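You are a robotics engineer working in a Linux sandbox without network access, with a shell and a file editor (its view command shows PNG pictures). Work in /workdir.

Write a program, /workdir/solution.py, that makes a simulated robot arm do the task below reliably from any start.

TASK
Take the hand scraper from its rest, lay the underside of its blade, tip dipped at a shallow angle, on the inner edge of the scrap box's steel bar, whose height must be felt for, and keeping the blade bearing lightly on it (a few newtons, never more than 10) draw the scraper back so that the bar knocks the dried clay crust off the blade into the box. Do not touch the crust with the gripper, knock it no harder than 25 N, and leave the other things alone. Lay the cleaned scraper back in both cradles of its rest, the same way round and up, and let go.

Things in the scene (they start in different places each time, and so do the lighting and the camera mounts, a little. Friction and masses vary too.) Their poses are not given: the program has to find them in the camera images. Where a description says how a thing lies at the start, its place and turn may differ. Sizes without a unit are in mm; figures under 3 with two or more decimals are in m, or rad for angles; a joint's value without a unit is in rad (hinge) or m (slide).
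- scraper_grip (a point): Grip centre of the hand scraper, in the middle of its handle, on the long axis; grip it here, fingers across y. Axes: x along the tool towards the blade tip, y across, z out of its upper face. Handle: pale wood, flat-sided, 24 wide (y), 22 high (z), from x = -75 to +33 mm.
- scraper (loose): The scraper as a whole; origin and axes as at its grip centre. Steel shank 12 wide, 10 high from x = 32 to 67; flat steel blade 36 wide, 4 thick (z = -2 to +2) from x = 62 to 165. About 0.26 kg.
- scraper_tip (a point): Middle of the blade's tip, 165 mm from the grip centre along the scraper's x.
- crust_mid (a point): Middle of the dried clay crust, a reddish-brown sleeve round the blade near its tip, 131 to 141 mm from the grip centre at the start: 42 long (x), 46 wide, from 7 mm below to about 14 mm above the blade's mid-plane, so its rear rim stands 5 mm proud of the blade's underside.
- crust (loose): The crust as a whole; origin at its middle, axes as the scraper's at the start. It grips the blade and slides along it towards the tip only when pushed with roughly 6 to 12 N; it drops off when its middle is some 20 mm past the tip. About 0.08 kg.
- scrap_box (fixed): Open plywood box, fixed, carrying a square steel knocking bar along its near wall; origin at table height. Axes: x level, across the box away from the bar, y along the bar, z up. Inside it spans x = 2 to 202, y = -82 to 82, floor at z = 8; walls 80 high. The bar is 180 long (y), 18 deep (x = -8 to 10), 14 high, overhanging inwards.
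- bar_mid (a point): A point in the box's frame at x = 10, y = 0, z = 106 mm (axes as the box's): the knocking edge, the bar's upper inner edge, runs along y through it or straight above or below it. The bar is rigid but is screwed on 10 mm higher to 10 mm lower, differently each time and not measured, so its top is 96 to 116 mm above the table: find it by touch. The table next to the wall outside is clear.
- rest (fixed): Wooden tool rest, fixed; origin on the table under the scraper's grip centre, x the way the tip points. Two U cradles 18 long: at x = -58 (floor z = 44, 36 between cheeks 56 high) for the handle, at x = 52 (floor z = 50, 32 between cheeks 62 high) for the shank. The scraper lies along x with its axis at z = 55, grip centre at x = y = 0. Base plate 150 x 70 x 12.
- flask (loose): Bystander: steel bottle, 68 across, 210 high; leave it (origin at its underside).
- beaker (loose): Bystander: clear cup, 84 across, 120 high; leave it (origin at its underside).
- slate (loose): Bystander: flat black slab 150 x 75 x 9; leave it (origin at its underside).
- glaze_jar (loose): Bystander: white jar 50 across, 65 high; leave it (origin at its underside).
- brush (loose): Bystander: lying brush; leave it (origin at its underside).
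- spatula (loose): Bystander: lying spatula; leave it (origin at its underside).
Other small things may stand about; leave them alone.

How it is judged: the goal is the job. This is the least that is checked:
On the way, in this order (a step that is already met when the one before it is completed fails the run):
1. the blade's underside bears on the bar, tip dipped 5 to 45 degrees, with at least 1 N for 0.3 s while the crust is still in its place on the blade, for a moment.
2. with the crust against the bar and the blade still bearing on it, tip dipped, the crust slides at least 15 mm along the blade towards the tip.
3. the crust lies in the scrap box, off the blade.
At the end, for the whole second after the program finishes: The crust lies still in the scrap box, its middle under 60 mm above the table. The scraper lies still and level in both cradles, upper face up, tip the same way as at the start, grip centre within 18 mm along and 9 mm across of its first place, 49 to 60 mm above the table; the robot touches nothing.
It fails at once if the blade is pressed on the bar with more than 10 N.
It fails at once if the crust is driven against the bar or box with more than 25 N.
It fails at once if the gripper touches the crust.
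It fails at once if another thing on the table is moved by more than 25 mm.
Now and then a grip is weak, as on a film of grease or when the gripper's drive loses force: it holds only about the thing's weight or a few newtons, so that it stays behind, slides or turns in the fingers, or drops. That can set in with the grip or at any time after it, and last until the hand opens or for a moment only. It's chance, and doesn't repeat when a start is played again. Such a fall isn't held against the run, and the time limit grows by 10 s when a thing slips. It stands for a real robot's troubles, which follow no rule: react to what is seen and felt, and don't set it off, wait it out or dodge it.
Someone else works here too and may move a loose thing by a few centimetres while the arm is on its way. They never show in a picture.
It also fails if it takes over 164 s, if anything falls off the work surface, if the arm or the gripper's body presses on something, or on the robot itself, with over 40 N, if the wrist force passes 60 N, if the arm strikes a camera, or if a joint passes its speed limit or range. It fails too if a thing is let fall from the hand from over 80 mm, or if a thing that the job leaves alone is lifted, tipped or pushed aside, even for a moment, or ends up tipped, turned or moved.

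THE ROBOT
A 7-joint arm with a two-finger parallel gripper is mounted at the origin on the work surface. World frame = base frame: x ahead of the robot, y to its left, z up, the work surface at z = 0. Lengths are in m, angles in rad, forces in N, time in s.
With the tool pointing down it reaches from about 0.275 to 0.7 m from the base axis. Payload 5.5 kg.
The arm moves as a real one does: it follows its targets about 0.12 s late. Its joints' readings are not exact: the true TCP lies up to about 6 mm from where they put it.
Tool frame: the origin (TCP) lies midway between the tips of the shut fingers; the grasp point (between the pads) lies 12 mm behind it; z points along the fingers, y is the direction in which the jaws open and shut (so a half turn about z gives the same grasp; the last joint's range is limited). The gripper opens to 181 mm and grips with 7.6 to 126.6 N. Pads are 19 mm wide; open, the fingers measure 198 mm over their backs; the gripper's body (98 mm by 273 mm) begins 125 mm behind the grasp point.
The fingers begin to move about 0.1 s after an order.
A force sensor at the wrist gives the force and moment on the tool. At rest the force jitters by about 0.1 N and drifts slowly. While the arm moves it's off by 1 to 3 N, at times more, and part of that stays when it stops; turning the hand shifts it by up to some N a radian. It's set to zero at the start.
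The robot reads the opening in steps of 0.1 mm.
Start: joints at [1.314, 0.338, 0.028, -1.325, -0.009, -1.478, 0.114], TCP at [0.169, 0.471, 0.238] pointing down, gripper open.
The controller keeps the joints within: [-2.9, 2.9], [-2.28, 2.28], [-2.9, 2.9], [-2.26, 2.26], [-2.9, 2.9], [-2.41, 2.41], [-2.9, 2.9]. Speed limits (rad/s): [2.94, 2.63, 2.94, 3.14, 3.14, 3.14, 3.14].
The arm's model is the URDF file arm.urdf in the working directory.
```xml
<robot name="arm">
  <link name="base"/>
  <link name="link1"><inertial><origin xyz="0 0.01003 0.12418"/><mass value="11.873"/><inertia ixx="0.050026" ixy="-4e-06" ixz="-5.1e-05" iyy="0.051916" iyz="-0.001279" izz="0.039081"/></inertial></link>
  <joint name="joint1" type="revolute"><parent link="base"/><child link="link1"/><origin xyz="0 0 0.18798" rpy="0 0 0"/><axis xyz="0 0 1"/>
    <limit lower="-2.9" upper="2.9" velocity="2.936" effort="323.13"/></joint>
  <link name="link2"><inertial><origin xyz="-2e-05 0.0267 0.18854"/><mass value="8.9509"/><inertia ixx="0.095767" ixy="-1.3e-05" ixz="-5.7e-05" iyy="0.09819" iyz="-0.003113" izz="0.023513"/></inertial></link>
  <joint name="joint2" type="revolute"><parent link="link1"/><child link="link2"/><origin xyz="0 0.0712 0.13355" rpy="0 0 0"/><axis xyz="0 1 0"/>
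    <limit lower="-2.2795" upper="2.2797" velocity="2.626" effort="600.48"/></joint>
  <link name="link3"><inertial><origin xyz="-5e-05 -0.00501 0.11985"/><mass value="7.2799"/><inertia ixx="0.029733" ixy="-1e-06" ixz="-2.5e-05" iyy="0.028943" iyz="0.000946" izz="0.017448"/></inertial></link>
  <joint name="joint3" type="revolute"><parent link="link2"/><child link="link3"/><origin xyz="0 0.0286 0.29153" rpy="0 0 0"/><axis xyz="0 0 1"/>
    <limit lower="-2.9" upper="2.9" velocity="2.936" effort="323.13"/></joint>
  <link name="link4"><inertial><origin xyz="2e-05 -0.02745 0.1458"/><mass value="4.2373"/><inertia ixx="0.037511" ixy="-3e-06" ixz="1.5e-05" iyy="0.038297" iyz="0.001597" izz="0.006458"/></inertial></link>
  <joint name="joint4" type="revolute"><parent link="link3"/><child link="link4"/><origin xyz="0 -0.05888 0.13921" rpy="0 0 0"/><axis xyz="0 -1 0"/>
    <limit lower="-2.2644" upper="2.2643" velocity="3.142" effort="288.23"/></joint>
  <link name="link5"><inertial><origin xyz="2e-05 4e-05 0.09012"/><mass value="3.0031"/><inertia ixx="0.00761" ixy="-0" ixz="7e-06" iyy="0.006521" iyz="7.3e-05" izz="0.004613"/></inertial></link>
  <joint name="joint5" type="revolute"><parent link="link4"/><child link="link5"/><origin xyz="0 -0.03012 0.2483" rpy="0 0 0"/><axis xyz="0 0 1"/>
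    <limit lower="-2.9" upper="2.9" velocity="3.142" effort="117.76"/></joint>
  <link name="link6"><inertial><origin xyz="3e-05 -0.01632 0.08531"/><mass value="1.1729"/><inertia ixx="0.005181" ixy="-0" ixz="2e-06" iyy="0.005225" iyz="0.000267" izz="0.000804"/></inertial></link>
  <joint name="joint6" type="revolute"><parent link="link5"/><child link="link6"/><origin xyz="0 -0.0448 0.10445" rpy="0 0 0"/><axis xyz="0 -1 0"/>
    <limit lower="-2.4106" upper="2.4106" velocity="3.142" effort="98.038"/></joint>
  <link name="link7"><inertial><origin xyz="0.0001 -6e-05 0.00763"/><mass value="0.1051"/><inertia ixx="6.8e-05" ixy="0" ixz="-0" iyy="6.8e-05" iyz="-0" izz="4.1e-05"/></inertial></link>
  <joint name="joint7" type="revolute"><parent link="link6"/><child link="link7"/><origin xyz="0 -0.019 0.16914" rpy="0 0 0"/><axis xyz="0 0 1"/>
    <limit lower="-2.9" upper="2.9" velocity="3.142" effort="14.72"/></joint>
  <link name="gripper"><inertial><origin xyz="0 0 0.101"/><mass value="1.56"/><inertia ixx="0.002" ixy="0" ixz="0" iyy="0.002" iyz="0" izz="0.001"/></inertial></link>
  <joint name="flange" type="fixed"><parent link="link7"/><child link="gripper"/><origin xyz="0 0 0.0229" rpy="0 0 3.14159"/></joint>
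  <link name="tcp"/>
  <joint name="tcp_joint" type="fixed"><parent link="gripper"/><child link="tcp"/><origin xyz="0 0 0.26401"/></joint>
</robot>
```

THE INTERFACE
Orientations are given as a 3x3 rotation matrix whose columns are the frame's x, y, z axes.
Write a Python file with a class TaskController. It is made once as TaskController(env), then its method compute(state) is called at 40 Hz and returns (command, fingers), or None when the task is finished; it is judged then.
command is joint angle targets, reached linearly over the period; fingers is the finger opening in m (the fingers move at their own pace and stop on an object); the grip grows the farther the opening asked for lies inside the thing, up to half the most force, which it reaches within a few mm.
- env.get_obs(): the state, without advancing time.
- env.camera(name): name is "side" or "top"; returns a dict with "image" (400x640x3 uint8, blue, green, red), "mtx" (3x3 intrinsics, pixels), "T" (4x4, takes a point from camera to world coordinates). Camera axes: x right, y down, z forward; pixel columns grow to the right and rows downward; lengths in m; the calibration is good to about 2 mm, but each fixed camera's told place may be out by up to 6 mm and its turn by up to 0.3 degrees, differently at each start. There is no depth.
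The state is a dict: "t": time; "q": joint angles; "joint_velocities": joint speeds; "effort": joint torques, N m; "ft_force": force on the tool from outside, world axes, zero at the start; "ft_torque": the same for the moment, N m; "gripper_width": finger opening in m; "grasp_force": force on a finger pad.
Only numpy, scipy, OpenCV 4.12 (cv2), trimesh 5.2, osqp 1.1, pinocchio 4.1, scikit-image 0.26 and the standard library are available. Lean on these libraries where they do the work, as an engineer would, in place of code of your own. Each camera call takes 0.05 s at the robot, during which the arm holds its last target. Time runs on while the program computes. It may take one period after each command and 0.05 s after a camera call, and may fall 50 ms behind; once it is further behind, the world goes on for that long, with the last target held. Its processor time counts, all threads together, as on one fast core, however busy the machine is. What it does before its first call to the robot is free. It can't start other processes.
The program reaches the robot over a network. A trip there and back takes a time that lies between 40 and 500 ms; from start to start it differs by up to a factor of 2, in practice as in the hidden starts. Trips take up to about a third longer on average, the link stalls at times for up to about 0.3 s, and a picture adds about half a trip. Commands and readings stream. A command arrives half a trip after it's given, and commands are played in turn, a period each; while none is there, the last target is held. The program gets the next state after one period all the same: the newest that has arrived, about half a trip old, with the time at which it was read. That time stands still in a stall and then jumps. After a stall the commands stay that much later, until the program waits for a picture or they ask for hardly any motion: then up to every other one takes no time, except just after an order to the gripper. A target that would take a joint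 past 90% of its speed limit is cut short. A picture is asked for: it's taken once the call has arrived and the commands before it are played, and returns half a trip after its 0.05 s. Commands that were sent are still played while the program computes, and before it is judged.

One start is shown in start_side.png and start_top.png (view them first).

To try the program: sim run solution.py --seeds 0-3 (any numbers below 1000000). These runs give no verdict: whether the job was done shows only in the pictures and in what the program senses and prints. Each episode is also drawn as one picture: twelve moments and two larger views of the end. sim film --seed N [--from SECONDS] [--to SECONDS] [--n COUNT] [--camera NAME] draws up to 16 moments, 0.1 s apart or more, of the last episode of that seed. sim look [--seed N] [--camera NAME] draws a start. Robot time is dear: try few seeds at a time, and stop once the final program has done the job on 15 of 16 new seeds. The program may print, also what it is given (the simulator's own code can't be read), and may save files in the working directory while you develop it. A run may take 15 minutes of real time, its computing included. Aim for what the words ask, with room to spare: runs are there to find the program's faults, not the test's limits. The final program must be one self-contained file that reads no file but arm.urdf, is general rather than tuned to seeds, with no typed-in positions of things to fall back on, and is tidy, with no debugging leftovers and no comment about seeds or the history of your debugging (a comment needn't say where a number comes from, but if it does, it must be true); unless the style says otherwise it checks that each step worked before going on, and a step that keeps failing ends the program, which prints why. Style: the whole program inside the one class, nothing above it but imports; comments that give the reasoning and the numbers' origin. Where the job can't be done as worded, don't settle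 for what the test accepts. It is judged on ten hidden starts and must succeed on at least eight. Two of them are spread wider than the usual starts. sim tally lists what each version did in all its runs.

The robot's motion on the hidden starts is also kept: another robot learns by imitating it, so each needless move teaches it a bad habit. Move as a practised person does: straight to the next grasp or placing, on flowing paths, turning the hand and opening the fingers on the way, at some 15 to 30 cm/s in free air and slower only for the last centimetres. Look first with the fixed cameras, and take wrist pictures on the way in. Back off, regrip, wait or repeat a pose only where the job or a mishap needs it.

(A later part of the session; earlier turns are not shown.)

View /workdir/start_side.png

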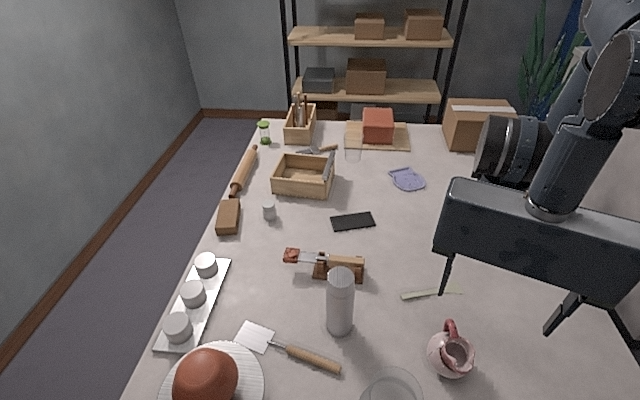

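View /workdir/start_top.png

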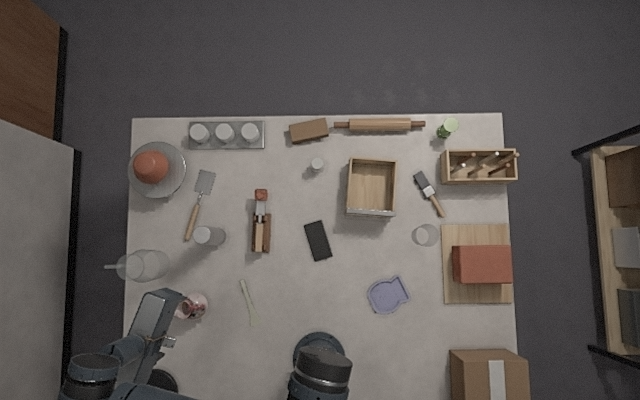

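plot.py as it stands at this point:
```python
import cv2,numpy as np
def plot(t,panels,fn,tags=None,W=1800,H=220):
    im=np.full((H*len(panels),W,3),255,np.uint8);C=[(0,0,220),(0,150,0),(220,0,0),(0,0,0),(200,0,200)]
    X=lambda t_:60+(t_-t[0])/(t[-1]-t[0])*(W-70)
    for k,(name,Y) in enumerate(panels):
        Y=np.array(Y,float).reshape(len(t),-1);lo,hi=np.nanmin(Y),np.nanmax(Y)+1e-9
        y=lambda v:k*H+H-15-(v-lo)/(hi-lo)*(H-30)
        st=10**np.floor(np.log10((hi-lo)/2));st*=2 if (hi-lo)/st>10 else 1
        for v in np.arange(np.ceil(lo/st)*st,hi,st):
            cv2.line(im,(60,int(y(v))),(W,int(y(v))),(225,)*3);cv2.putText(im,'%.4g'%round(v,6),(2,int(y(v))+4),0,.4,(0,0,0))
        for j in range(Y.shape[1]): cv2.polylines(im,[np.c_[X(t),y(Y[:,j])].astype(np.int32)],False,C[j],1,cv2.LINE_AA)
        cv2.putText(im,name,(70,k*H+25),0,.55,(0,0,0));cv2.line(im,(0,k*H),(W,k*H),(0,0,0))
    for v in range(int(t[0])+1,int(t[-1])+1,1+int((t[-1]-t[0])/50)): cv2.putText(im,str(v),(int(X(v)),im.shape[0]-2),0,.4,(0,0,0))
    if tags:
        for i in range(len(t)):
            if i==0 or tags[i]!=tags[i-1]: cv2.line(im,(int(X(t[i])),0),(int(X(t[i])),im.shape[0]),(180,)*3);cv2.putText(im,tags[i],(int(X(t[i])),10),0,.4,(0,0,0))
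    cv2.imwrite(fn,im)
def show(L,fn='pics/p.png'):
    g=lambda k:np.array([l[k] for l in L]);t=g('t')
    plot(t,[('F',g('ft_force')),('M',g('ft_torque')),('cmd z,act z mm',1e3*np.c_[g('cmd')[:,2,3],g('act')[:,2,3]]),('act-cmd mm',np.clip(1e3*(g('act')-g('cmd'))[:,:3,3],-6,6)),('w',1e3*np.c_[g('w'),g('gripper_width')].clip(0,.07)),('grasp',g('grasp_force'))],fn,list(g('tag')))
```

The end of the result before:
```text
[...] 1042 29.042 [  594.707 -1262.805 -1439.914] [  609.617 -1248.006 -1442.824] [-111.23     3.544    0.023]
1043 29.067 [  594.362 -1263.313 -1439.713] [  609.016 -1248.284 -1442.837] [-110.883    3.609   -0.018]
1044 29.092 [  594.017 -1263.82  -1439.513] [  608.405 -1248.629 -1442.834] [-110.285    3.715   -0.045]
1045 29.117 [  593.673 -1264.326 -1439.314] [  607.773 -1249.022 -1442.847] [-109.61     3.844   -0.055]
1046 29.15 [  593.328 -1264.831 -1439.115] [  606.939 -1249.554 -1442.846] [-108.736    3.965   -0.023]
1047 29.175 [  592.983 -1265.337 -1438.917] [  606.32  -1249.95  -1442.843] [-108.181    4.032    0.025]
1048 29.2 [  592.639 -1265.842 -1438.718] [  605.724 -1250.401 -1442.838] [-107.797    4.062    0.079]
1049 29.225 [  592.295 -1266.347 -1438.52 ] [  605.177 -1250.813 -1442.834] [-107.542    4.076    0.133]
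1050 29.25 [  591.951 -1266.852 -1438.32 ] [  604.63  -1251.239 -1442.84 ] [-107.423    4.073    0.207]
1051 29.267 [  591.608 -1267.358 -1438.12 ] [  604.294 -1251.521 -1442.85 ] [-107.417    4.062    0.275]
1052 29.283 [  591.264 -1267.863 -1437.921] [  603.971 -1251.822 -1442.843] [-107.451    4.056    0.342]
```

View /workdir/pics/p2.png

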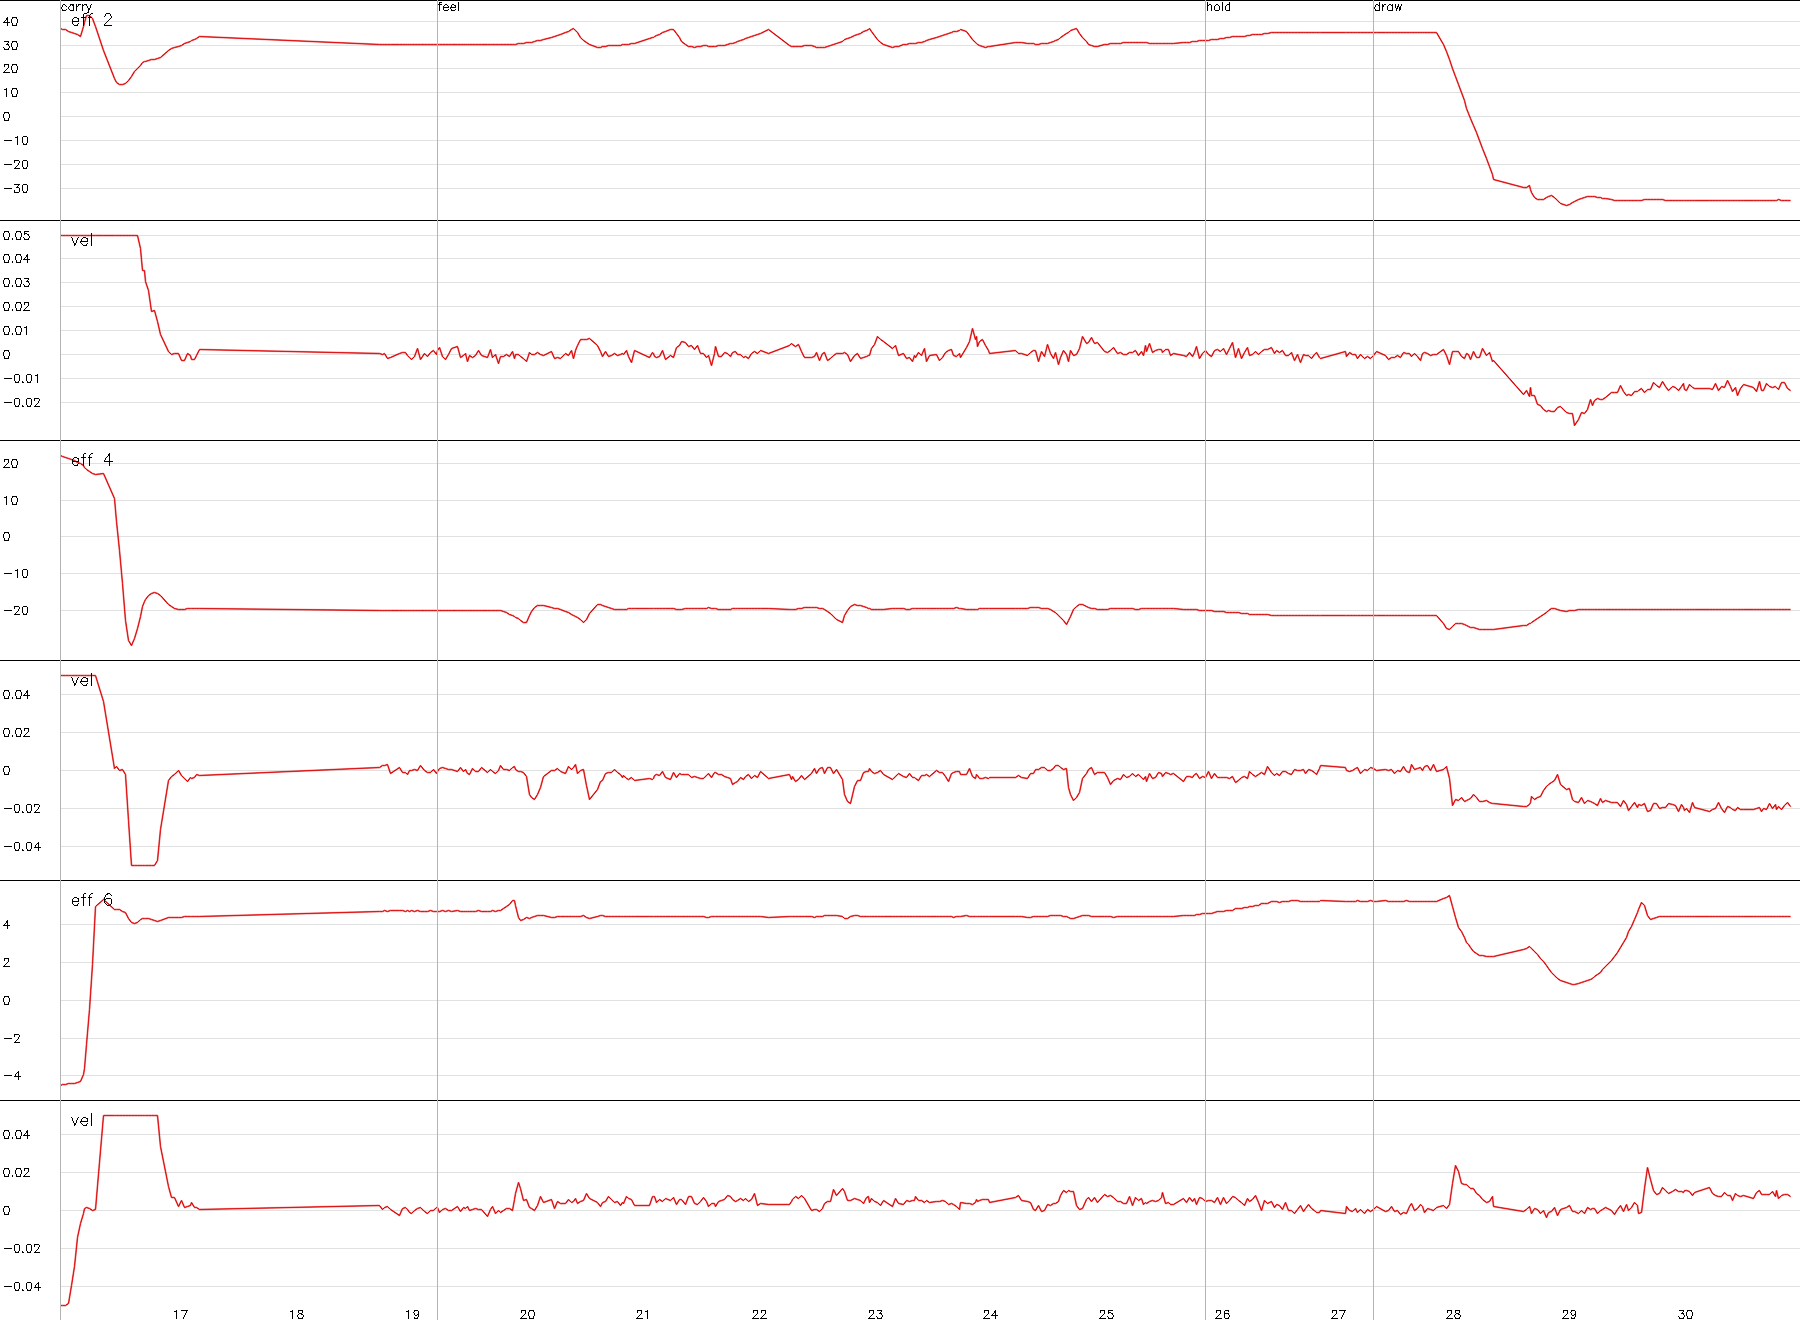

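```bash
cd /workdir; cat > exp2.py <<'E'
import numpy as np,pickle,time
class TaskController:
    def __init__(s,env): s.n=0;s.log=[]
    def compute(s,st):
        if s.n==0: s.q=st['q'].copy()
        s.n+=1
        if s.n>230:
            pickle.dump(s.log,open('/workdir/logs/j%d.pkl'%time.time_ns(),'wb'));return None
        if s.n<=200: s.q=s.q+(1 if (s.n<=60 or s.n>130) else -1)*.015*.025
        s.log.append(dict(st,qc=s.q));return s.q,.18
E
sim run exp2.py --seeds 1-3; python - <<'E'
from plot import *;import pickle,glob
np.set_printoptions(precision=1,suppress=True,linewidth=200)
for f in sorted(glob.glob('logs/j*')):
    l=pickle.load(open(f,'rb'));g=lambda k:np.array([x[k] for x in l]);t=g('t');E=g('effort');q=g('q')
    u=np.r_[True,np.diff(t)>0];tt=np.arange(t[0],t[-1],.025);Ei=np.array([np.interp(tt,t[u],e) for e in E[u].T]).T
    kp=np.sort(np.abs(Ei[3:]-Ei[:-3]),0)[-4]/(.075*.015)
    F=(np.percentile(E[40:],85,axis=0)-np.percentile(E[40:],15,axis=0))/2
    print(kp,F,2e3*F/kp)
plot(t,[('q',1e3*(q-q[0])[:,[0,1,3]]),('q',1e3*(q-q[0])[:,[2,4,5,6]]),('e',(E-E[0])[:,[0,1,3]]),('e',(E-E[0])[:,[2,4,5,6]])],'pics/p.png',H=300)
E
```

View /workdir/pics/p.png

```text
seed 1: ran (7.22 s)
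  peaks (forces smoothed over 0.04 s; joint_speed as a share of its limit): {'wrist_N': 0.79, 'joint_speed': 0.01}
seed 2: ran (7.24 s)
  peaks (forces smoothed over 0.04 s; joint_speed as a share of its limit): {'wrist_N': 0.79, 'joint_speed': 0.01}
seed 3: ran (7.32 s)
  peaks (forces smoothed over 0.04 s; joint_speed as a share of its limit): {'wrist_N': 0.79, 'joint_speed': 0.01}
seed 1 drawn, picture: /workdir/pics/film_20_1.png
seed 2 drawn, picture: /workdir/pics/film_20_2.png
seed 3 drawn, picture: /workdir/pics/film_20_3.png
3 run
[ 7835.7 16224.   9047.9  9278.7  3236.3  2447.1   600. ] [14.  31.6 17.7 20.9  6.2  4.5  0.9] [3.6 3.9 3.9 4.5 3.8 3.7 2.9]
[ 7732.9 16087.8  9066.3  9105.7  3333.3  2501.9   614.2] [14.1 31.7 17.7 20.9  6.2  4.5  0.9] [3.6 3.9 3.9 4.6 3.7 3.6 2.9]
[ 7628.8 16266.3  8934.   9377.1  3283.   2482.8   593.6] [14.  31.7 17.7 20.9  6.2  4.5  0.9] [3.7 3.9 4.  4.5 3.8 3.6 3. ]
```

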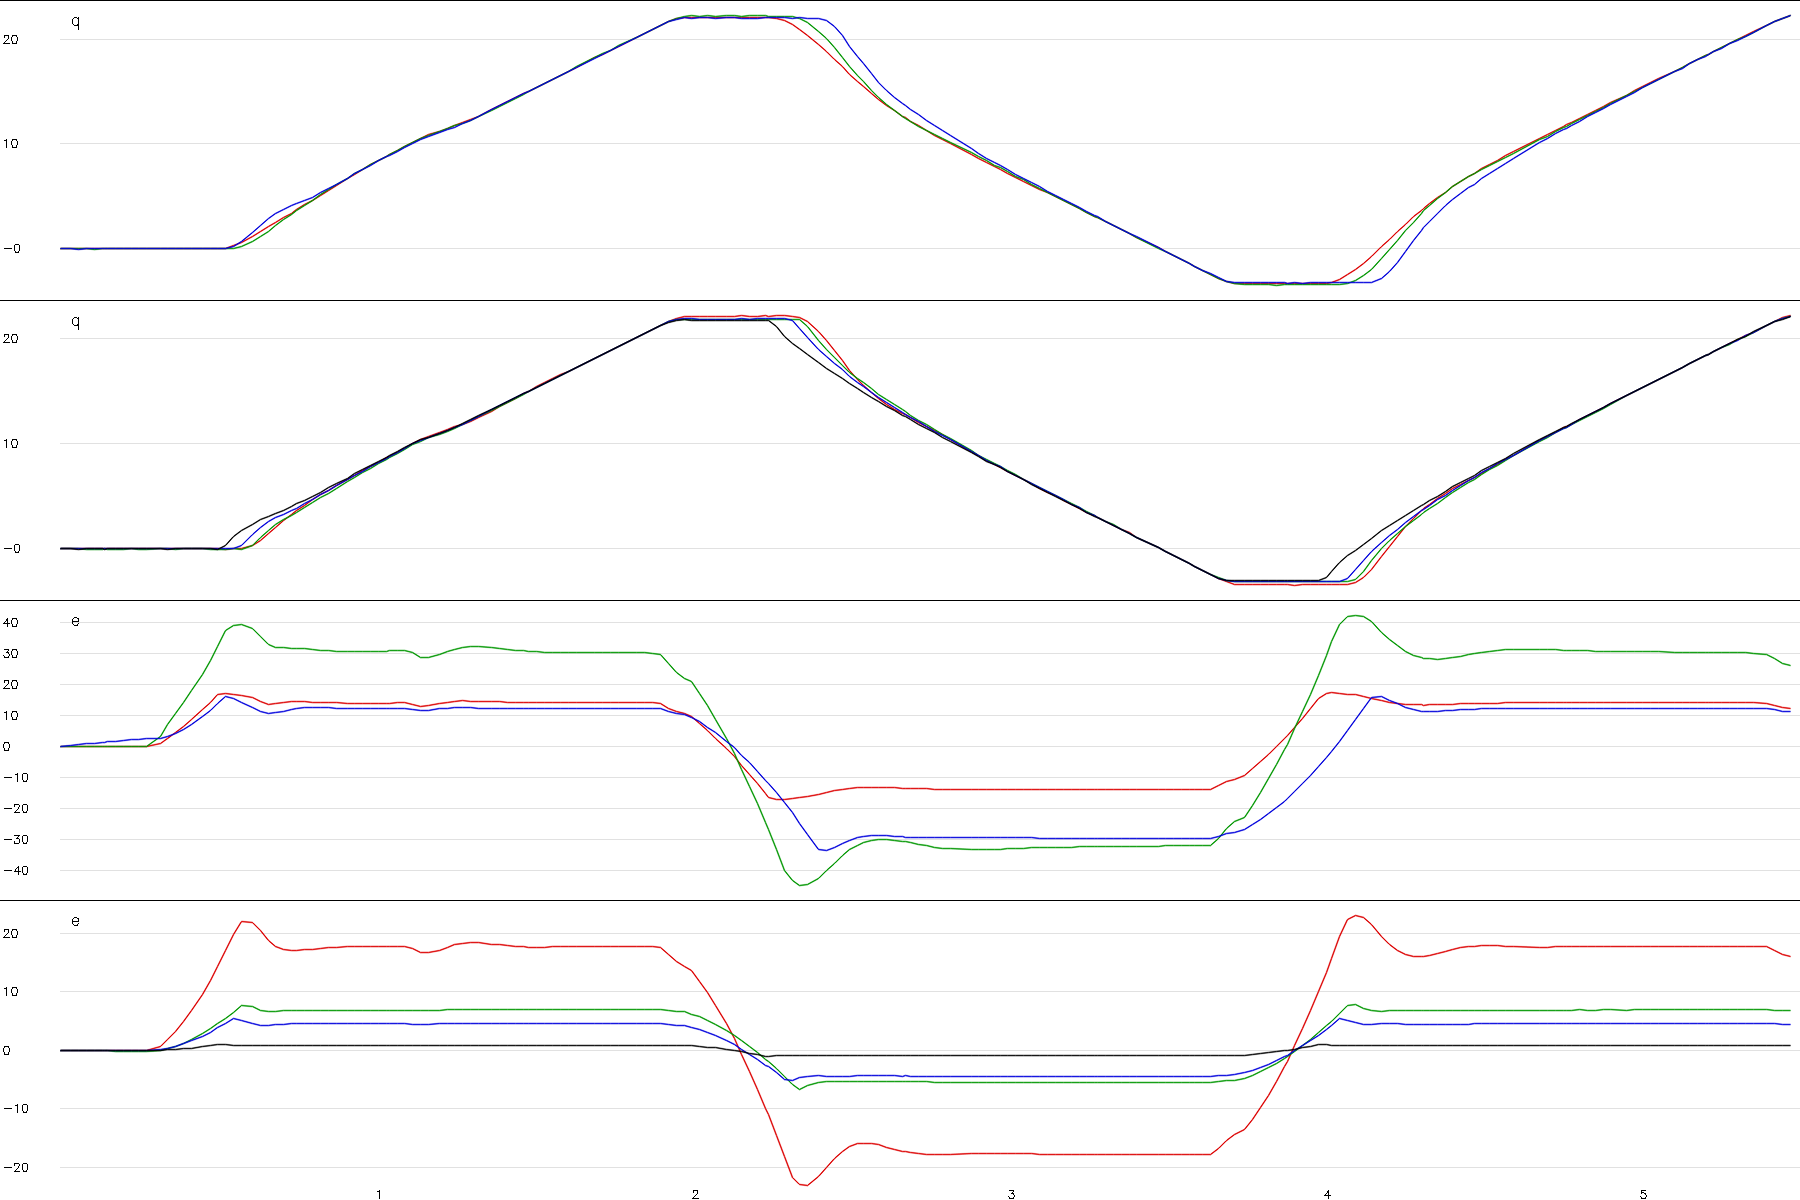

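```bash
cd /workdir; python - <<'E'
from plot import *;import pickle,glob,pinocchio as pin
np.set_printoptions(precision=3,suppress=True,linewidth=200)
L=pickle.load(open(sorted(glob.glob('logs/e*'))[0],'rb'))['log']
for x in L:
    if 10.33<x['t']<10.75: print(round(x['t'],3),x['gripper_width'],x['ft_force'],x['ft_torque'],round(x['grasp_force'],2))
g=lambda k:np.array([x[k] for x in L]);t=g('t');A=g('act');M=g('ft_torque')
z=A[:,:3,2];Mg=np.cross(z*.101,[0,0,-1.56*9.81])
Ms=np.cross(z*.25+A[:,:3,0]*.05,[0,0,-3.3])*((t>12.3)&(t<47.5))[:,None]
loc=lambda V:np.einsum('nij,ni->nj',A[:,:3,:3],V)
plot(t,[('M tool',loc(M).clip(-.7,.4)),('M-grip',loc(M-Mg).clip(-.5,.4)),('M-grip-scr',loc(M-Mg-Ms).clip(-.4,.4)),('F',g('ft_force').clip(-6,6))],'pics/p.png',list(g('tag')),H=300)
E
```

View /workdir/pics/p.png

```text
10.342 0.025773 [ 2.987 -2.875 -0.051] [-0.075 -0.07  -0.034] 0.06
10.367 0.025168 [ 2.971 -2.802 -0.022] [-0.062 -0.083 -0.032] 0.06
10.375 0.025047 [ 3.073 -2.748 -0.016] [-0.14  -0.084 -0.026] 0.68
10.375 0.025047 [ 3.073 -2.748 -0.016] [-0.14  -0.084 -0.026] 0.68
10.4 0.024684 [ 2.526 -0.969  0.653] [0.414 0.037 0.101] 13.01
10.425 0.024321 [ 3.34  -1.687  0.108] [ 0.3   -0.106  0.035] 27.66
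10.45 0.024079 [ 2.761 -1.436  0.571] [0.313 0.022 0.072] 45.22
10.475 0.023958 [ 2.908 -1.166  0.708] [ 0.412 -0.025  0.088] 61.7
10.5 0.023958 [ 2.908 -1.297  0.678] [ 0.335 -0.017  0.02 ] 61.84
10.575 0.023958 [ 2.833 -1.431  0.619] [ 0.307 -0.014  0.025] 61.83
10.6 0.023958 [ 2.993 -1.382  0.703] [ 0.315 -0.019  0.022] 61.83
10.625 0.023958 [ 2.857 -1.4    0.642] [ 0.314 -0.027  0.023] 61.83
10.675 0.023958 [ 2.874 -1.385  0.618] [ 0.307 -0.025  0.022] 61.83
10.7 0.023958 [ 2.953 -1.39   0.582] [ 0.309 -0.014  0.017] 61.83
10.725 0.023958 [ 2.837 -1.482  0.551] [ 0.31  -0.022  0.024] 61.83
```

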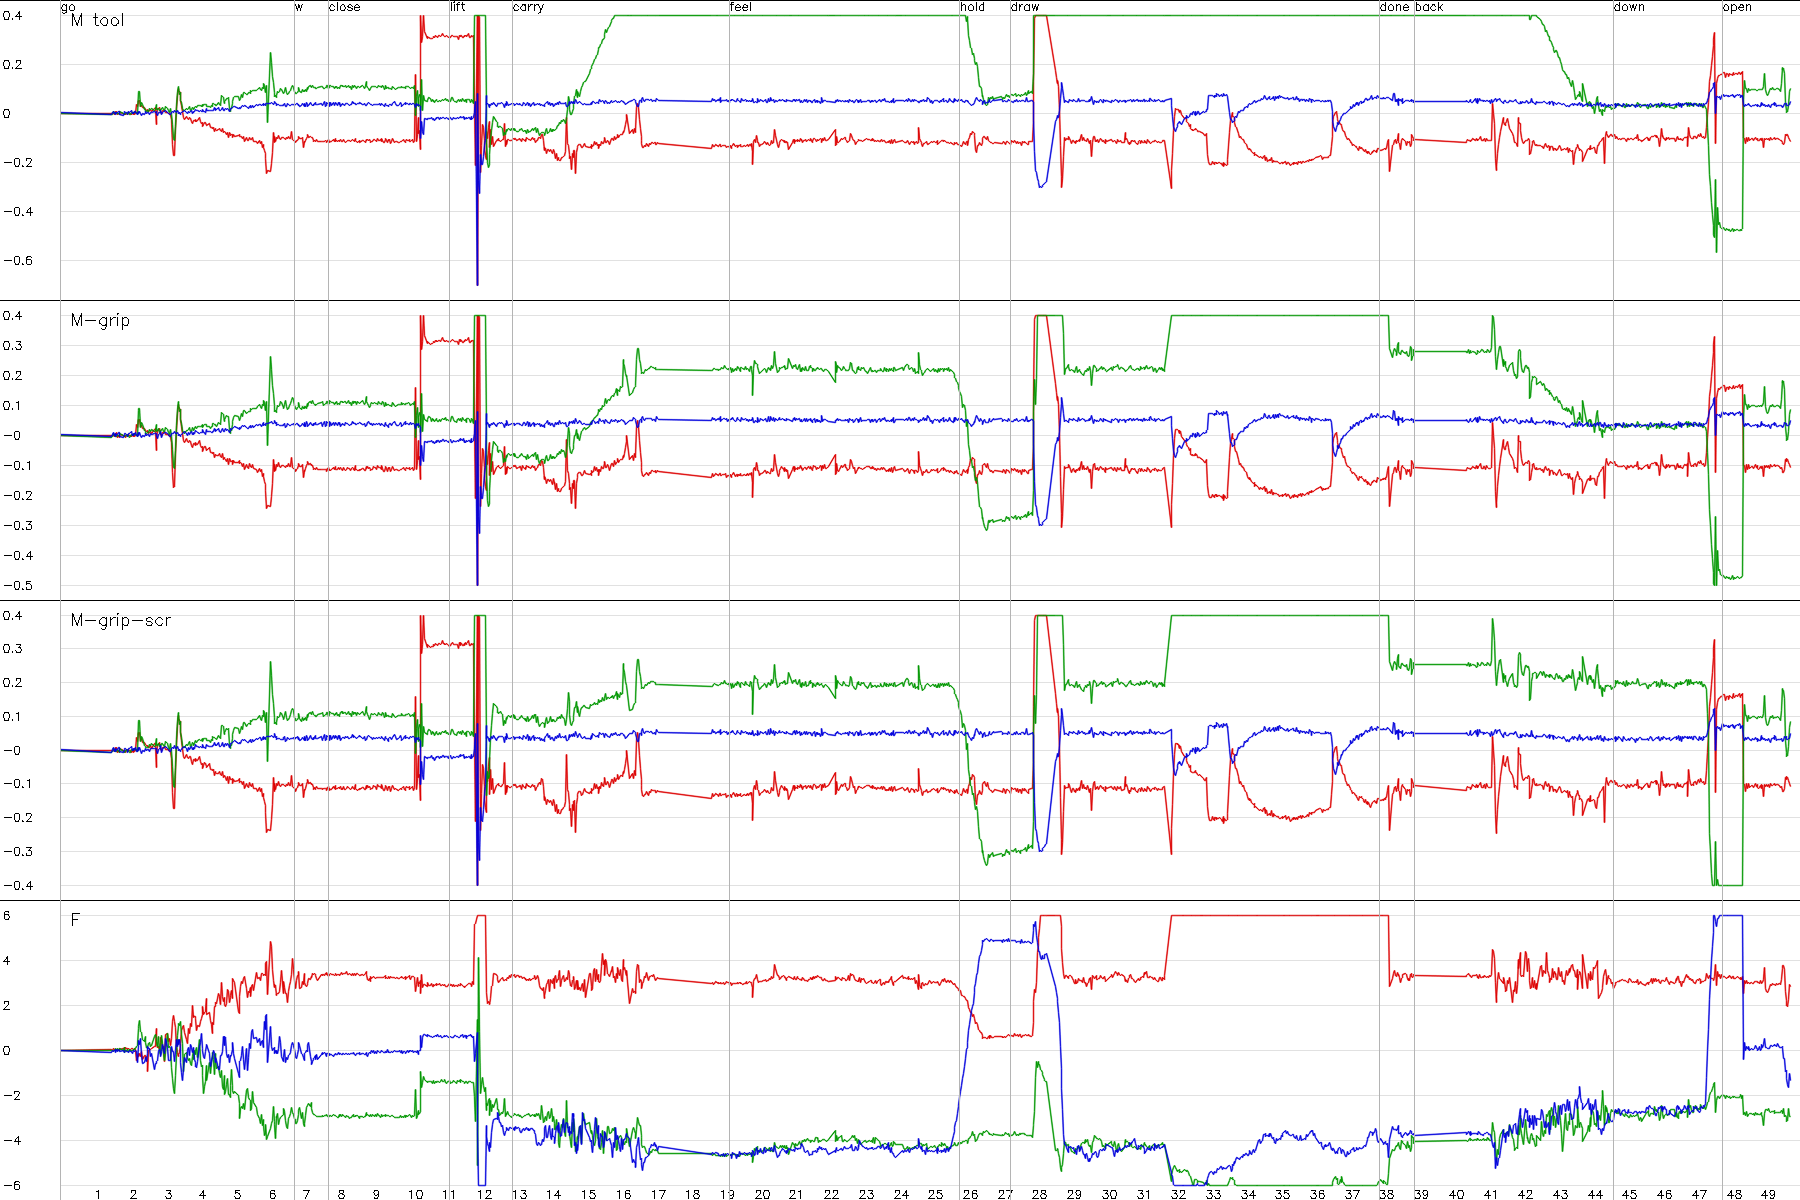

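```bash
cd /workdir; cat > solution.py <<'E'
import itertools

import cv2
import numpy as np
import pinocchio as pin
from scipy.ndimage import convolve1d
from scipy.optimize import least_squares


class TaskController:
    DT = 0.025
    FAST = 0.25
    HANDLE = 0.024
    OPEN = 0.064
    FIRM = 63.0
    LIGHT = 32.0
    GRIP_RATE = 30e3
    DIP = np.radians(15)
    FEEL_FROM, FEEL_TO = 0.123, 0.086
    BEARING = 5.5
    SLACK = np.array([2.5, 3.0, 3.0, 3.5, 2.5, 2.5, 2.0]) * 1e-3

    REST = [("dark", 0, -75, 75, -35, 35, 0, 12),
            ("dark", 1, -67, -49, -24, 24, 12, 44), ("dark", 1, 43, 61, -22, 22, 12, 50),
            ("dark", 2, -67, -49, 18, 24, 44, 56), ("dark", 2, -67, -49, -24, -18, 44, 56),
            ("dark", 2, 43, 61, 16, 22, 50, 62), ("dark", 2, 43, 61, -22, -16, 50, 62)]
    BOX = [("ply", 0, 2, 202, -82, 82, 0, 8), ("ply", 1, 202, 210, -90, 90, 0, 80),
           ("ply", 1, -6, 2, -90, 90, 0, 92), ("ply", 1, 2, 202, 82, 90, 0, 80),
           ("ply", 1, 2, 202, -90, -82, 0, 80), ("steel", 2, -8, 10, -90, 90, 92, 106)]
    HAND = [("", 0, -34, 34, -137, 137, -264, -137), ("", 0, -80, 0, -25, 25, -230, -125),
            ("", 0, -14, 14, -45, 45, -137, 0)]
    TINT = {"dark": (0.55, 0.6), "pale": (0.4, 0.33), "steel": (-0.05, 0.0),
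            "clay": (0.65, 0.95), "ply": (0.42, 0.25)}
    CORNERS = np.array(list(itertools.product((0, 1), repeat=3)))
    FACES = np.array([[0, 1, 3, 2], [4, 6, 7, 5], [0, 4, 5, 1], [2, 3, 7, 6], [0, 2, 6, 4], [1, 5, 7, 3]])

    class Failed(Exception):
        pass

    class Slipped(Exception):
        pass

    def __init__(self, env):
        cv2.setNumThreads(1)
        self.env = env
        self.model = pin.buildModelFromUrdf("arm.urdf")
        self.data = self.model.createData()
        self.tcp = self.model.getFrameId("tcp")
        self.readings = []
        self.friction = np.zeros(7)
        self.lead = np.zeros(7)
        self.script = self.job()

    def compute(self, state):
        if not self.readings:
            self.q = np.array(state["q"])
            self.target = self.fk(self.q)
            self.opening = self.OPEN
        if not self.readings or state["t"] > self.readings[-1]["t"]:
            self.readings.append(dict(state, pose=self.fk(state["q"])))
        self.now = self.readings[-1]
        try:
            next(self.script)
        except StopIteration:
            return None
        except self.Failed as why:
            print("Stopped:", why)
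            return None
        return self.servo(), self.opening

    # ---------------- geometry
    @staticmethod
    def at(x=0.0, y=0.0, z=0.0, yaw=0.0, pitch=0.0, roll=0.0):
        return pin.SE3(pin.rpy.rpyToMatrix(roll, pitch, yaw), np.array([x, y, z], float)).homogeneous

    @staticmethod
    def local(T, points):
        return (points - T[:3, 3]) @ T[:3, :3]

    def fk(self, q):
        pin.framesForwardKinematics(self.model, self.data, np.asarray(q))
        return self.data.oMf[self.tcp].homogeneous

    def servo(self):
        q = self.q.copy()
        for _ in range(3):
            T = self.fk(q)
            error = np.r_[self.target[:3, 3] - T[:3, 3], pin.log3(self.target[:3, :3] @ T[:3, :3].T)]
            J = pin.computeFrameJacobian(self.model, self.data, q, self.tcp, pin.LOCAL_WORLD_ALIGNED)
            J[:, 2] = 0
            q += J.T @ np.linalg.solve(J @ J.T + 1e-4 * np.eye(6), error)
        step = np.clip(q, self.model.lowerPositionLimit + 0.03, self.model.upperPositionLimit - 0.03) - self.q
        step /= max(1, np.max(np.abs(step) / (0.6 * self.model.velocityLimit * self.DT)))
        self.q = self.q + step
        friction = np.clip(self.friction + 6 * step, -self.SLACK, self.SLACK)
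        self.lead = self.lead * np.exp(-self.DT / 0.2) + friction - self.friction
        self.friction = friction
        return self.q + self.lead

    def route(self, legs, start=None):
        start = self.target if start is None else start
        knots, times = [np.r_[start[:3, 3], 0, 0, 0]], [0.0]
        for T, speed in legs:
            knots.append(np.r_[T[:3, 3], pin.log3(T[:3, :3] @ start[:3, :3].T)])
            change = knots[-1] - knots[-2]
            times.append(times[-1] + max(np.linalg.norm(change[:3]), 0.3 * np.linalg.norm(change[3:]), 1e-6) / speed)
        t = np.arange(-0.225, times[-1] + 0.25, self.DT)
        path = np.array([np.interp(t, times, k) for k in np.transpose(knots)]).T
        window = np.hanning(21)
        path = convolve1d(path, window / window.sum(), axis=0, mode="nearest")
        return [pin.SE3(pin.exp3(p[3:]) @ start[:3, :3], p[:3]).homogeneous for p in path]

    def glide(self, legs, watch=None):
        for self.target in self.route(legs):
            yield
            if watch:
                watch()

    def until(self, done, timeout=2.5):
        for _ in range(int(timeout / self.DT)):
            if done():
                return True
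            yield
        return False

    def arrived(self, within=0.0015):
        return np.linalg.norm(self.now["pose"][:3, 3] - self.target[:3, 3]) < within

    def recent(self, key, n=4):
        return np.median([r[key] for r in self.readings[-n:]], axis=0)

    # ---------------- vision
    def picture(self, name):
        view = dict(self.env.camera(name))
        light = np.log(cv2.GaussianBlur(view["image"].astype(np.float32), (0, 0), 0.6) + 10)
        blue, green, red = cv2.split(light)
        view["grey"] = green
        view["tint"] = np.dstack([red - blue, 2 * (red - green), 0.1 * green])
        view["tint"] -= np.median(self.sample(view, "tint", self.grid(0.02, 0)), axis=(0, 1))
        return view

    @staticmethod
    def grid(step, z):
        return np.stack(np.meshgrid(np.arange(0.05, 0.92, step), np.arange(-0.7, 0.7, step), [z], indexing="ij"), -1)[:, :, 0]

    def project(self, view, points):
        p = self.local(view["T"], points)
        return (p / p[..., 2:]) @ view["mtx"][:2].T

    def sample(self, view, key, points):
        return cv2.remap(view[key], self.project(view, points).astype(np.float32), None, cv2.INTER_LINEAR)

    @staticmethod
    def scraper_parts(crust, z=0):
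        parts = [("pale", 3, -75, 33, -12, 12, z - 11, z + 11), ("steel", 3, 33, 67, -6, 6, z - 5, z + 5),
                 ("steel", 2.5, 62, 165, -18, 18, z - 2, z + 2)]
        return parts + ([("clay", 4, crust - 21, crust + 21, -22, 22, z - 5, z + 11)] if crust else [])

    @staticmethod
    def bounds(parts):
        return np.array([p[2:] for p in parts], float).reshape(-1, 3, 2) / 1000

    def corners(self, parts, T):
        return self.bounds(parts)[:, np.arange(3), self.CORNERS] @ T[:3, :3].T + T[:3, 3]

    def search(self, view, parts, z):
        step = 0.005
        points = self.grid(step, z)
        tint = np.ascontiguousarray(self.sample(view, "tint", points)[..., :2])
        energy = (tint ** 2).sum(2)
        bounds = self.bounds(parts)
        middle = np.array([(bounds[:, 0].min() + bounds[:, 0].max()) / 2, 0])
        n = int((np.ptp(bounds[:, 0]) / 2 + 0.04) / step)
        cells = np.moveaxis(np.mgrid[-n:n + 1, -n:n + 1], 0, -1) * step
        found = []
        for yaw in np.radians(np.arange(-78, 79, 6)):
            turn = self.at(yaw=yaw)[:2, :2]
            xy = cells @ turn + middle
            template = np.zeros(cells.shape, np.float32)
            for part, b in sorted(zip(parts, bounds), key=lambda e: e[0][1]):
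                template[((xy > b[:2, 0]) & (xy < b[:2, 1])).all(2)] = self.TINT[part[0]]
            around = cv2.dilate(template.any(2).astype(np.float32), np.ones((9, 9)))
            template = cv2.GaussianBlur(template, (0, 0), 0.8)
            score = 2 * cv2.matchTemplate(tint, template, cv2.TM_CCORR) / (
                cv2.matchTemplate(energy, around, cv2.TM_CCORR) + (template ** 2).sum())
            _, best, _, (j, i) = cv2.minMaxLoc(score)
            found.append((best, *(points[i + n, j + n, :2] - turn @ middle), yaw))
        best = max(found)
        return np.array(best[1:]), best[0]

    def draw(self, view, parts, T, origin, size):
        bounds, eye = self.bounds(parts), self.local(T, view["T"][:3, 3])
        facing = np.stack([eye < bounds[..., 0], eye > bounds[..., 1]], -1).reshape(-1, 6)
        uv = np.round(((self.project(view, self.corners(parts, T)) - origin + 0.5) * 4 - 0.5) * 16).astype(np.int32)
        labels = np.zeros((4 * size[1], 4 * size[0]), np.uint8)
        for i in np.lexsort((-np.linalg.norm(bounds.mean(2) - eye, axis=1), [p[1] for p in parts])):
            for f in np.flatnonzero(facing[i]):
                cv2.fillConvexPoly(labels, uv[i, self.FACES[f]], int(1 + 6 * i + f), shift=4)
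        return labels

    def fit(self, view, shape, guess, steps):
        uv = self.project(view, self.corners(*shape(guess))).reshape(-1, 2)
        low = np.maximum(uv.min(0) - 6, 0).astype(int)
        high = np.minimum(uv.max(0) + 8, view["grey"].shape[::-1]).astype(int)
        size = tuple(high - low)
        tint = view["tint"][low[1]:high[1], low[0]:high[0]]
        near = cv2.dilate(self.draw(view, *shape(guess), low, size), np.ones((37, 37))) > 0
        some = np.flatnonzero(near)[::3]
        fine = cv2.resize(tint, None, fx=4, fy=4).reshape(-1, 3)[some]
        near = near[2::4, 2::4]

        def residual(d):
            labels = self.draw(view, *shape(guess + d * steps), low, size)
            flat = labels.ravel()[some]
            count = np.bincount(flat, minlength=256) + 1e-6
            colours = np.float32([np.bincount(flat, c, 256) / count for c in fine.T]).T
            drawn = cv2.resize(np.take(colours, labels, axis=0), size, interpolation=cv2.INTER_AREA)
            return (cv2.GaussianBlur(drawn, (0, 0), 0.7) - tint)[near].ravel().astype(float)

        def jacobian(d):
            return np.transpose([(residual(d + e) - residual(d - e)) / 2 for e in np.eye(len(d))])

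        result = least_squares(residual, np.zeros(len(guess)), jacobian, loss="soft_l1", f_scale=0.05,
                               x_scale=10, max_nfev=12, ftol=1e-3)
        return guess + result.x * steps, 1 - np.mean(result.fun ** 2) / tint[near].var(0).mean()

    def find_flask(self, views):
        points = self.grid(0.006, 0)[20:-20, 15:-15]
        xy = points.reshape(-1, 3)[:, :2]
        angle = np.r_[np.linspace(-np.pi, np.pi, 12, endpoint=False), np.linspace(-1, 1, 4),
                      np.repeat([np.pi / 2, -np.pi / 2], 6)]
        height = np.r_[[0.21] * 12, [0] * 4, np.tile(np.linspace(0.02, 0.18, 6), 2)]
        total = 0
        for view in views:
            grey = cv2.GaussianBlur(view["grey"], (0, 0), 0.8)
            view["slope"] = np.dstack([cv2.Sobel(grey, -1, 1, 0), cv2.Sobel(grey, -1, 0, 1)]) / 8
            a = np.arctan2(*(view["T"][:2, 3] - xy).T[::-1])[:, None] + angle
            rim = np.dstack([xy[:, :1] + 0.034 * np.cos(a), xy[:, 1:] + 0.034 * np.sin(a), height + 0 * a])
            tangent = np.dstack([-np.sin(a), np.cos(a), 0 * a])
            tangent[:, 16:] = 0, 0, 1
            t = self.project(view, rim + 0.002 * tangent) - self.project(view, rim)
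            t /= np.linalg.norm(t, axis=2, keepdims=True)
            g = self.sample(view, "slope", rim)
            across, along = np.abs(g[..., 0] * t[..., 1] - g[..., 1] * t[..., 0]), np.abs((g * t).sum(2))
            score = ((across - along) / (across + along + 0.015)).mean(1).reshape(points.shape[:2])
            total = total + cv2.dilate(score, np.ones((3, 3))) + 0.2 * score
        a, z = np.meshgrid(np.linspace(0, 2 * np.pi, 24, endpoint=False), np.linspace(0.05, 0.21, 12))
        return np.c_[xy[total.argmax()] + 0.034 * np.c_[np.cos(a.ravel()), np.sin(a.ravel())], z.ravel()]

    def survey(self):
        top, side = self.picture("top"), self.picture("side")
        steps = np.array([0.001, 0.001, 0.01, 1.0])
        things = [("scraper on its rest", 0.04, [136], lambda p: self.REST + self.scraper_parts(p[3], 55)),
                  ("scrap box", 0.08, [], lambda p: self.BOX)]
        found, apart = [], []
        for name, z, extra, parts in things:
            def shape(p):
                return parts(p), self.at(p[0], p[1], yaw=p[2])
            guess, score = self.search(top, parts(np.r_[0, 0, 0, extra]), z)
            guess = np.r_[guess, extra]
            above, quality = self.fit(top, shape, guess, steps[:len(guess)])
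            if score < 0.5 or quality < 0.6:
                raise self.Failed(f"the {name} is not to be seen")
            beside, quality = self.fit(side, shape, above, steps[:len(guess)])
            if quality > 0.6 and np.linalg.norm((beside - above)[:2]) < 0.03:
                apart.append((beside - above)[:2])
                above[2:] += 0.3 * (beside - above)[2:]
            found.append(above)
        shift = np.mean(apart, axis=0) * (0.5, 0.35) if apart else np.zeros(2)
        self.rest, self.box = (self.at(*(p[:2] + shift), yaw=p[2]) for p in found)
        self.crust = np.clip(found[0][3], 131, 141) / 1000
        self.flask = self.find_flask([top, side])

    # ---------------- planning
    def hand(self, scraper, hold=None):
        along, lean = self.hold if hold is None else hold
        return scraper @ self.at(along, pitch=lean) @ self.at(z=-0.014, roll=np.pi)

    def on_bar(self, x, height, dip, offset=None):
        offset = self.offset if offset is None else offset
        return self.box @ self.at(0.010, offset, height, pitch=dip) @ self.at(-x, 0, 0.002)

    def clearance(self, T):
        bounds, p = self.bounds(self.HAND), self.local(T, self.flask)[:, None]
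        outside = np.maximum(bounds[..., 0] - p, p - bounds[..., 1])
        return np.min(np.linalg.norm(np.maximum(outside, 0), axis=2) + np.minimum(outside.max(2), 0))

    def strain(self, T):
        wrist = T[:3, 3] - 0.456 * T[:3, 2]
        reach = np.sqrt(wrist[0] ** 2 + wrist[1] ** 2 - 0.053 ** 2 + (wrist[2] - 0.3215) ** 2)
        return ((max(0, reach - 0.74) / 0.012) ** 3 + (max(0, 0.41 - reach) / 0.015) ** 3
                + (max(0, 0.03 - self.clearance(T)) / 0.007) ** 3)

    def plan(self, scraper):
        options = []
        for hold in itertools.product((0, 0.008, 0.015, -0.01, -0.02), np.radians(np.arange(-36, 37, 4))):
            at_bar = min((self.strain(self.hand(self.on_bar(0.09, self.FEEL_FROM, self.DIP, y), hold))
                          + self.strain(self.hand(self.on_bar(0.11, 0.092, self.DIP, y), hold))
                          + (y / 0.04) ** 2, y) for y in (0, 0.02, -0.02, 0.04, -0.04))
            cost = self.strain(self.hand(scraper, hold)) + (hold[0] / 0.008) ** 2 + (hold[1] / 0.2) ** 2
            options.append((cost + at_bar[0], hold, at_bar[1]))
        self.cost, hold, self.offset = min(options)
        self.hold = np.array(hold)

    def cross(self, before, after, height):
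        """legs"""
        start, end = (before[-1][0] if before else self.target), after[0][0]
        options = []
        for rise in (0, 0.04, 0.08, 0.12):
            a, b = start.copy(), end.copy()
            a[2, 3], b[2, 3] = max(a[2, 3], height + rise), max(b[2, 3], height + rise)
            legs = before + [(a, self.FAST), (b, self.FAST)] + after
            path = self.route(legs)
            room = min(self.clearance(T) for T in path[::3])
            if room > min(0.03, self.clearance(path[0]), self.clearance(path[-1])) - 0.003:
                return legs
            options.append((room, rise, legs))
        return max(options)[2]

    # ---------------- the job
    def squeeze(self, force):
        self.opening = self.snug - force / self.GRIP_RATE - (0.004 if force >= self.FIRM else 0)

    def pick(self, scraper):
        self.opening = self.OPEN
        grasp = self.hand(scraper)
        yield from self.glide(self.cross([], [(self.at(z=0.10) @ grasp, self.FAST), (self.at(z=0.025) @ grasp, 0.2),
                                              (grasp, 0.07)], 0.16))
        first = len(self.readings)
        while self.opening > 0.030:
            self.opening = max(0.030, self.opening - (0.12 if self.opening > 0.052 else 0.05) * self.DT)
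            yield
        yield from self.until(lambda: self.now["gripper_width"] < 0.031)
        free = [r for r in self.readings[first:] if r["gripper_width"] < self.OPEN - 0.002]
        touch = next((i for i, r in enumerate(free) if r["grasp_force"] > 0.005), len(free))
        empty = {k: np.median([r[k] for r in free[:max(touch, 1)]], axis=0) for k in ("ft_force", "ft_torque")}
        if touch < len(free):
            side = sum((r["ft_torque"] - empty["ft_torque"]) @ scraper[:3, 0] for r in free[touch:])
            shift = np.sign(side) * (free[touch]["gripper_width"] - self.HANDLE - 0.0005) / 2
            self.shift = shift
            scraper = scraper @ self.at(y=shift)
            yield from self.glide([(self.hand(scraper), 0.05)])
        while self.opening > 0.018:
            self.opening -= 0.05 * self.DT
            yield
        yield from self.until(lambda: self.recent("grasp_force", 5) > 0.9 * self.FIRM, 1.5)
        self.snug = self.now["gripper_width"] + 0.001
        self.home = scraper
        yield from self.glide([(self.hand(scraper @ self.at(0.004, 0, 0.003)), 0.02),
                               (self.hand(scraper @ self.at(0.005, 0, 0.014)), 0.03)])
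        yield from self.until(lambda: self.arrived(0.006))
        self.weight = (empty["ft_force"] - self.recent("ft_force"))[2]

    def feel(self):
        x = self.crust - 0.021 - 0.016
        level = self.on_bar(x, 0.148, 0.2 * self.DIP)
        yield from self.glide(self.cross([], [(self.hand(level), self.FAST),
                                              (self.hand(self.on_bar(x, self.FEEL_FROM, self.DIP)), 0.15)], 0.135))
        self.squeeze(self.LIGHT)
        height, dip, forces, stamp = self.FEEL_FROM, self.DIP, [], 0
        while True:
            height -= 0.004 * self.DT
            dip -= 0.004 * self.DT * 0.7 / 0.45
            self.target = self.hand(self.on_bar(x, height, dip))
            yield
            if height < self.FEEL_TO:
                raise self.Failed("no bar")
            if self.now["t"] > stamp and self.blade()[1] < self.FEEL_FROM + 0.002 and self.arrived(0.009):
                stamp = self.now["t"]
                forces.append(self.now["ft_force"])
                if len(forces) > 8:
                    zero = np.median(forces[-50:-6], axis=0)
                    if (self.recent("ft_force", 3) - zero)[2] > 2.2:
                        return x, height, dip, zero

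    def blade(self):
        """where the bar's edge crosses the blade, from measured pose"""
        T = np.linalg.inv(self.box) @ self.now["pose"] @ np.linalg.inv(self.hand(np.eye(4))) @ self.at(z=-0.002)
        x = (0.010 - T[0, 3]) / T[0, 0]
        return x, T[2, 3] + x * T[2, 0]

    def scrape(self):
        x, height, dip, zero = yield from self.feel()
        bar = self.blade()[1] + 0.0004
        speed, press, met, left = 0.0, 0.004, None, None
        while left is None and x < 0.20:
            # pivot
            sunk = bar - 0.0008 - height
            if sunk > 0 and x < 0.165:
                turn = sunk / (x - self.hold[0])
                self.hold[1] += turn
                dip -= turn
                height += sunk
            where = self.blade()[0]
            force = (self.recent("ft_force", 3) - zero) @ self.box[:3, :3]
            if met is None and force[0] > 4.5:
                met = where
            if met is not None and where > met + 0.02 and force[0] < 2:
                left = where
            speed = min(0.012, speed + 0.025 * self.DT)
            wanted = np.clip(0.0005 + 0.0003 * (self.BEARING - 1 - force[2]), -0.0005, 0.0015) if x < 0.158 else 0
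            press += (wanted - press) * self.DT / 0.15
            x += speed * self.DT
            height -= press * self.DT
            self.squeeze(min(self.FIRM - 1, self.LIGHT + (x - (self.crust - 0.037)) * 700))
            self.target = self.hand(self.on_bar(x, height, dip))
            yield
        self.squeeze(self.FIRM)
        self.info = bar, met, left, np.degrees(dip), np.degrees(self.hold[1])

    def put_back(self):
        seat = self.hand(self.home @ self.at(0.004, 0, 0.001))
        up = self.at(z=0.025) @ self.target
        yield from self.glide(self.cross([(up, 0.15)], [(self.at(z=0.09) @ seat, self.FAST), (self.at(z=0.02) @ seat, 0.15), (seat, 0.025)], 0.14))
        yield from self.until(self.arrived)
        self.opening = self.OPEN
        yield from self.until(lambda: self.now["gripper_width"] > 0.04)
        yield from self.glide([(self.at(z=0.09) @ seat, 0.2)])

    def job(self):
        self.survey()
        scraper = self.rest @ self.at(z=0.055)
        self.plan(scraper)
        yield from self.pick(scraper)
        yield from self.scrape()
        yield from self.put_back()
        self.picture("side"); self.picture("top")
E
cat > dev.py <<'E'
import sys,pickle,time,inspect,numpy as np,importlib.util
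sp=importlib.util.spec_from_file_location('sol','/workdir/solution.py');sol=importlib.util.module_from_spec(sp);sp.loader.exec_module(sol)
np.set_printoptions(precision=3,suppress=True,linewidth=200)
class TaskController(sol.TaskController):
    def __init__(s,env):
        s.log=[];s.pics=[];super().__init__(env)
    def picture(s,n):
        v=super().picture(n);s.pics.append((n,s.now['t'],{k:v[k] for k in('image','mtx','T')},s.target.copy()));return v
    def stack(s):
        g=s.script;o=[]
        while g is not None and hasattr(g,'gi_code'): o.append(g.gi_code.co_name);g=g.gi_yieldfrom
        return o
    def compute(s,st):
        try: r=super().compute(st)
        except Exception:
            import traceback;print(traceback.format_exc());r=None
        o=s.stack()
        s.log.append(dict(st,tag='.'.join(x[:5] for x in o[-2:]),stack=o,cmd=s.target.copy(),act=s.now['pose'],w=s.opening,qc=s.q,hold=np.array(getattr(s,'hold',[0,0]))))
        if r is None:
            V={k:getattr(s,k,None) for k in('rest','box','flask','crust','cost','hold','offset','shift','weight','info','home')}
            name='%d'%(time.time_ns()//1000%10**11)
            pickle.dump(dict(log=s.log,pics=s.pics,**V),open('/workdir/logs/r%s.pkl'%name,'wb'))
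            print('LOG',name,{k:np.round(np.array(V[k],float),4).tolist() for k in('crust','cost','hold','offset','shift','weight','info') if V[k] is not None})
        return r
E
cat > rv.py <<'E'
from plot import *;import pickle,sys
def get(n): return pickle.load(open('logs/r%s.pkl'%n,'rb'))
def panels(D,a=0,b=999,frame='box'):
    L=[x for x in D['log'] if a<x['t']<b];g=lambda k:np.array([l[k] for l in L]);t=g('t');R=D[frame][:3,:3];A=g('act')
    M=g('ft_torque')-np.cross(A[:,:3,2]*.125,[0,0,-1.56*9.81])
    return t,[('F',g('ft_force')@R),('M',(M@R).clip(-1,1)),('z mm',1e3*np.c_[g('cmd')[:,2,3],A[:,2,3]]),('act-cmd mm',np.clip(1e3*(A-g('cmd'))[:,:3,3]@R,-12,12)),('w',1e3*np.c_[g('w'),g('gripper_width')].clip(0,.07)),('grasp',g('grasp_force'))],list(g('tag'))
if __name__=='__main__':
    t,P,tg=panels(get(sys.argv[1]),*map(float,sys.argv[2:4]));plot(t,P,sys.argv[4] if len(sys.argv)>4 else 'pics/p.png',tg)
E
sim run dev.py --seeds 0-1
```

```text
seed 0: ran (29.2 s, 0.7 s of it while the program computed)
  peaks (forces smoothed over 0.04 s; joint_speed as a share of its limit): {'wrist_N': 11.53, 'joint_speed': 0.24}
  printed:
    LOG 17359801410 {'crust': 0.1384, 'cost': 0.0176, 'hold': [0.0, 0.1063], 'offset': 0.0, 'weight': 3.7312, 'info': [0.1245, 0.1196, 0.1727, 8.5364, 6.0893]}
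seed 1: ran (31.97 s, 0.71 s of it while the program computed)
  peaks (forces smoothed over 0.04 s; joint_speed as a share of its limit): {'wrist_N': 15.34, 'joint_speed': 0.28}
  printed:
    LOG 17362828966 {'crust': 0.1321, 'cost': 6.7338, 'hold': [0.015, 0.2291], 'offset': 0.04, 'shift': -0.0037, 'weight': 3.7206, 'info': [0.108, 0.1052, 0.1639, 8.2959, 13.1266]}
seed 0 drawn, picture: /workdir/pics/film_22_0.png
seed 1 drawn, picture: /workdir/pics/film_22_1.png
2 run
```

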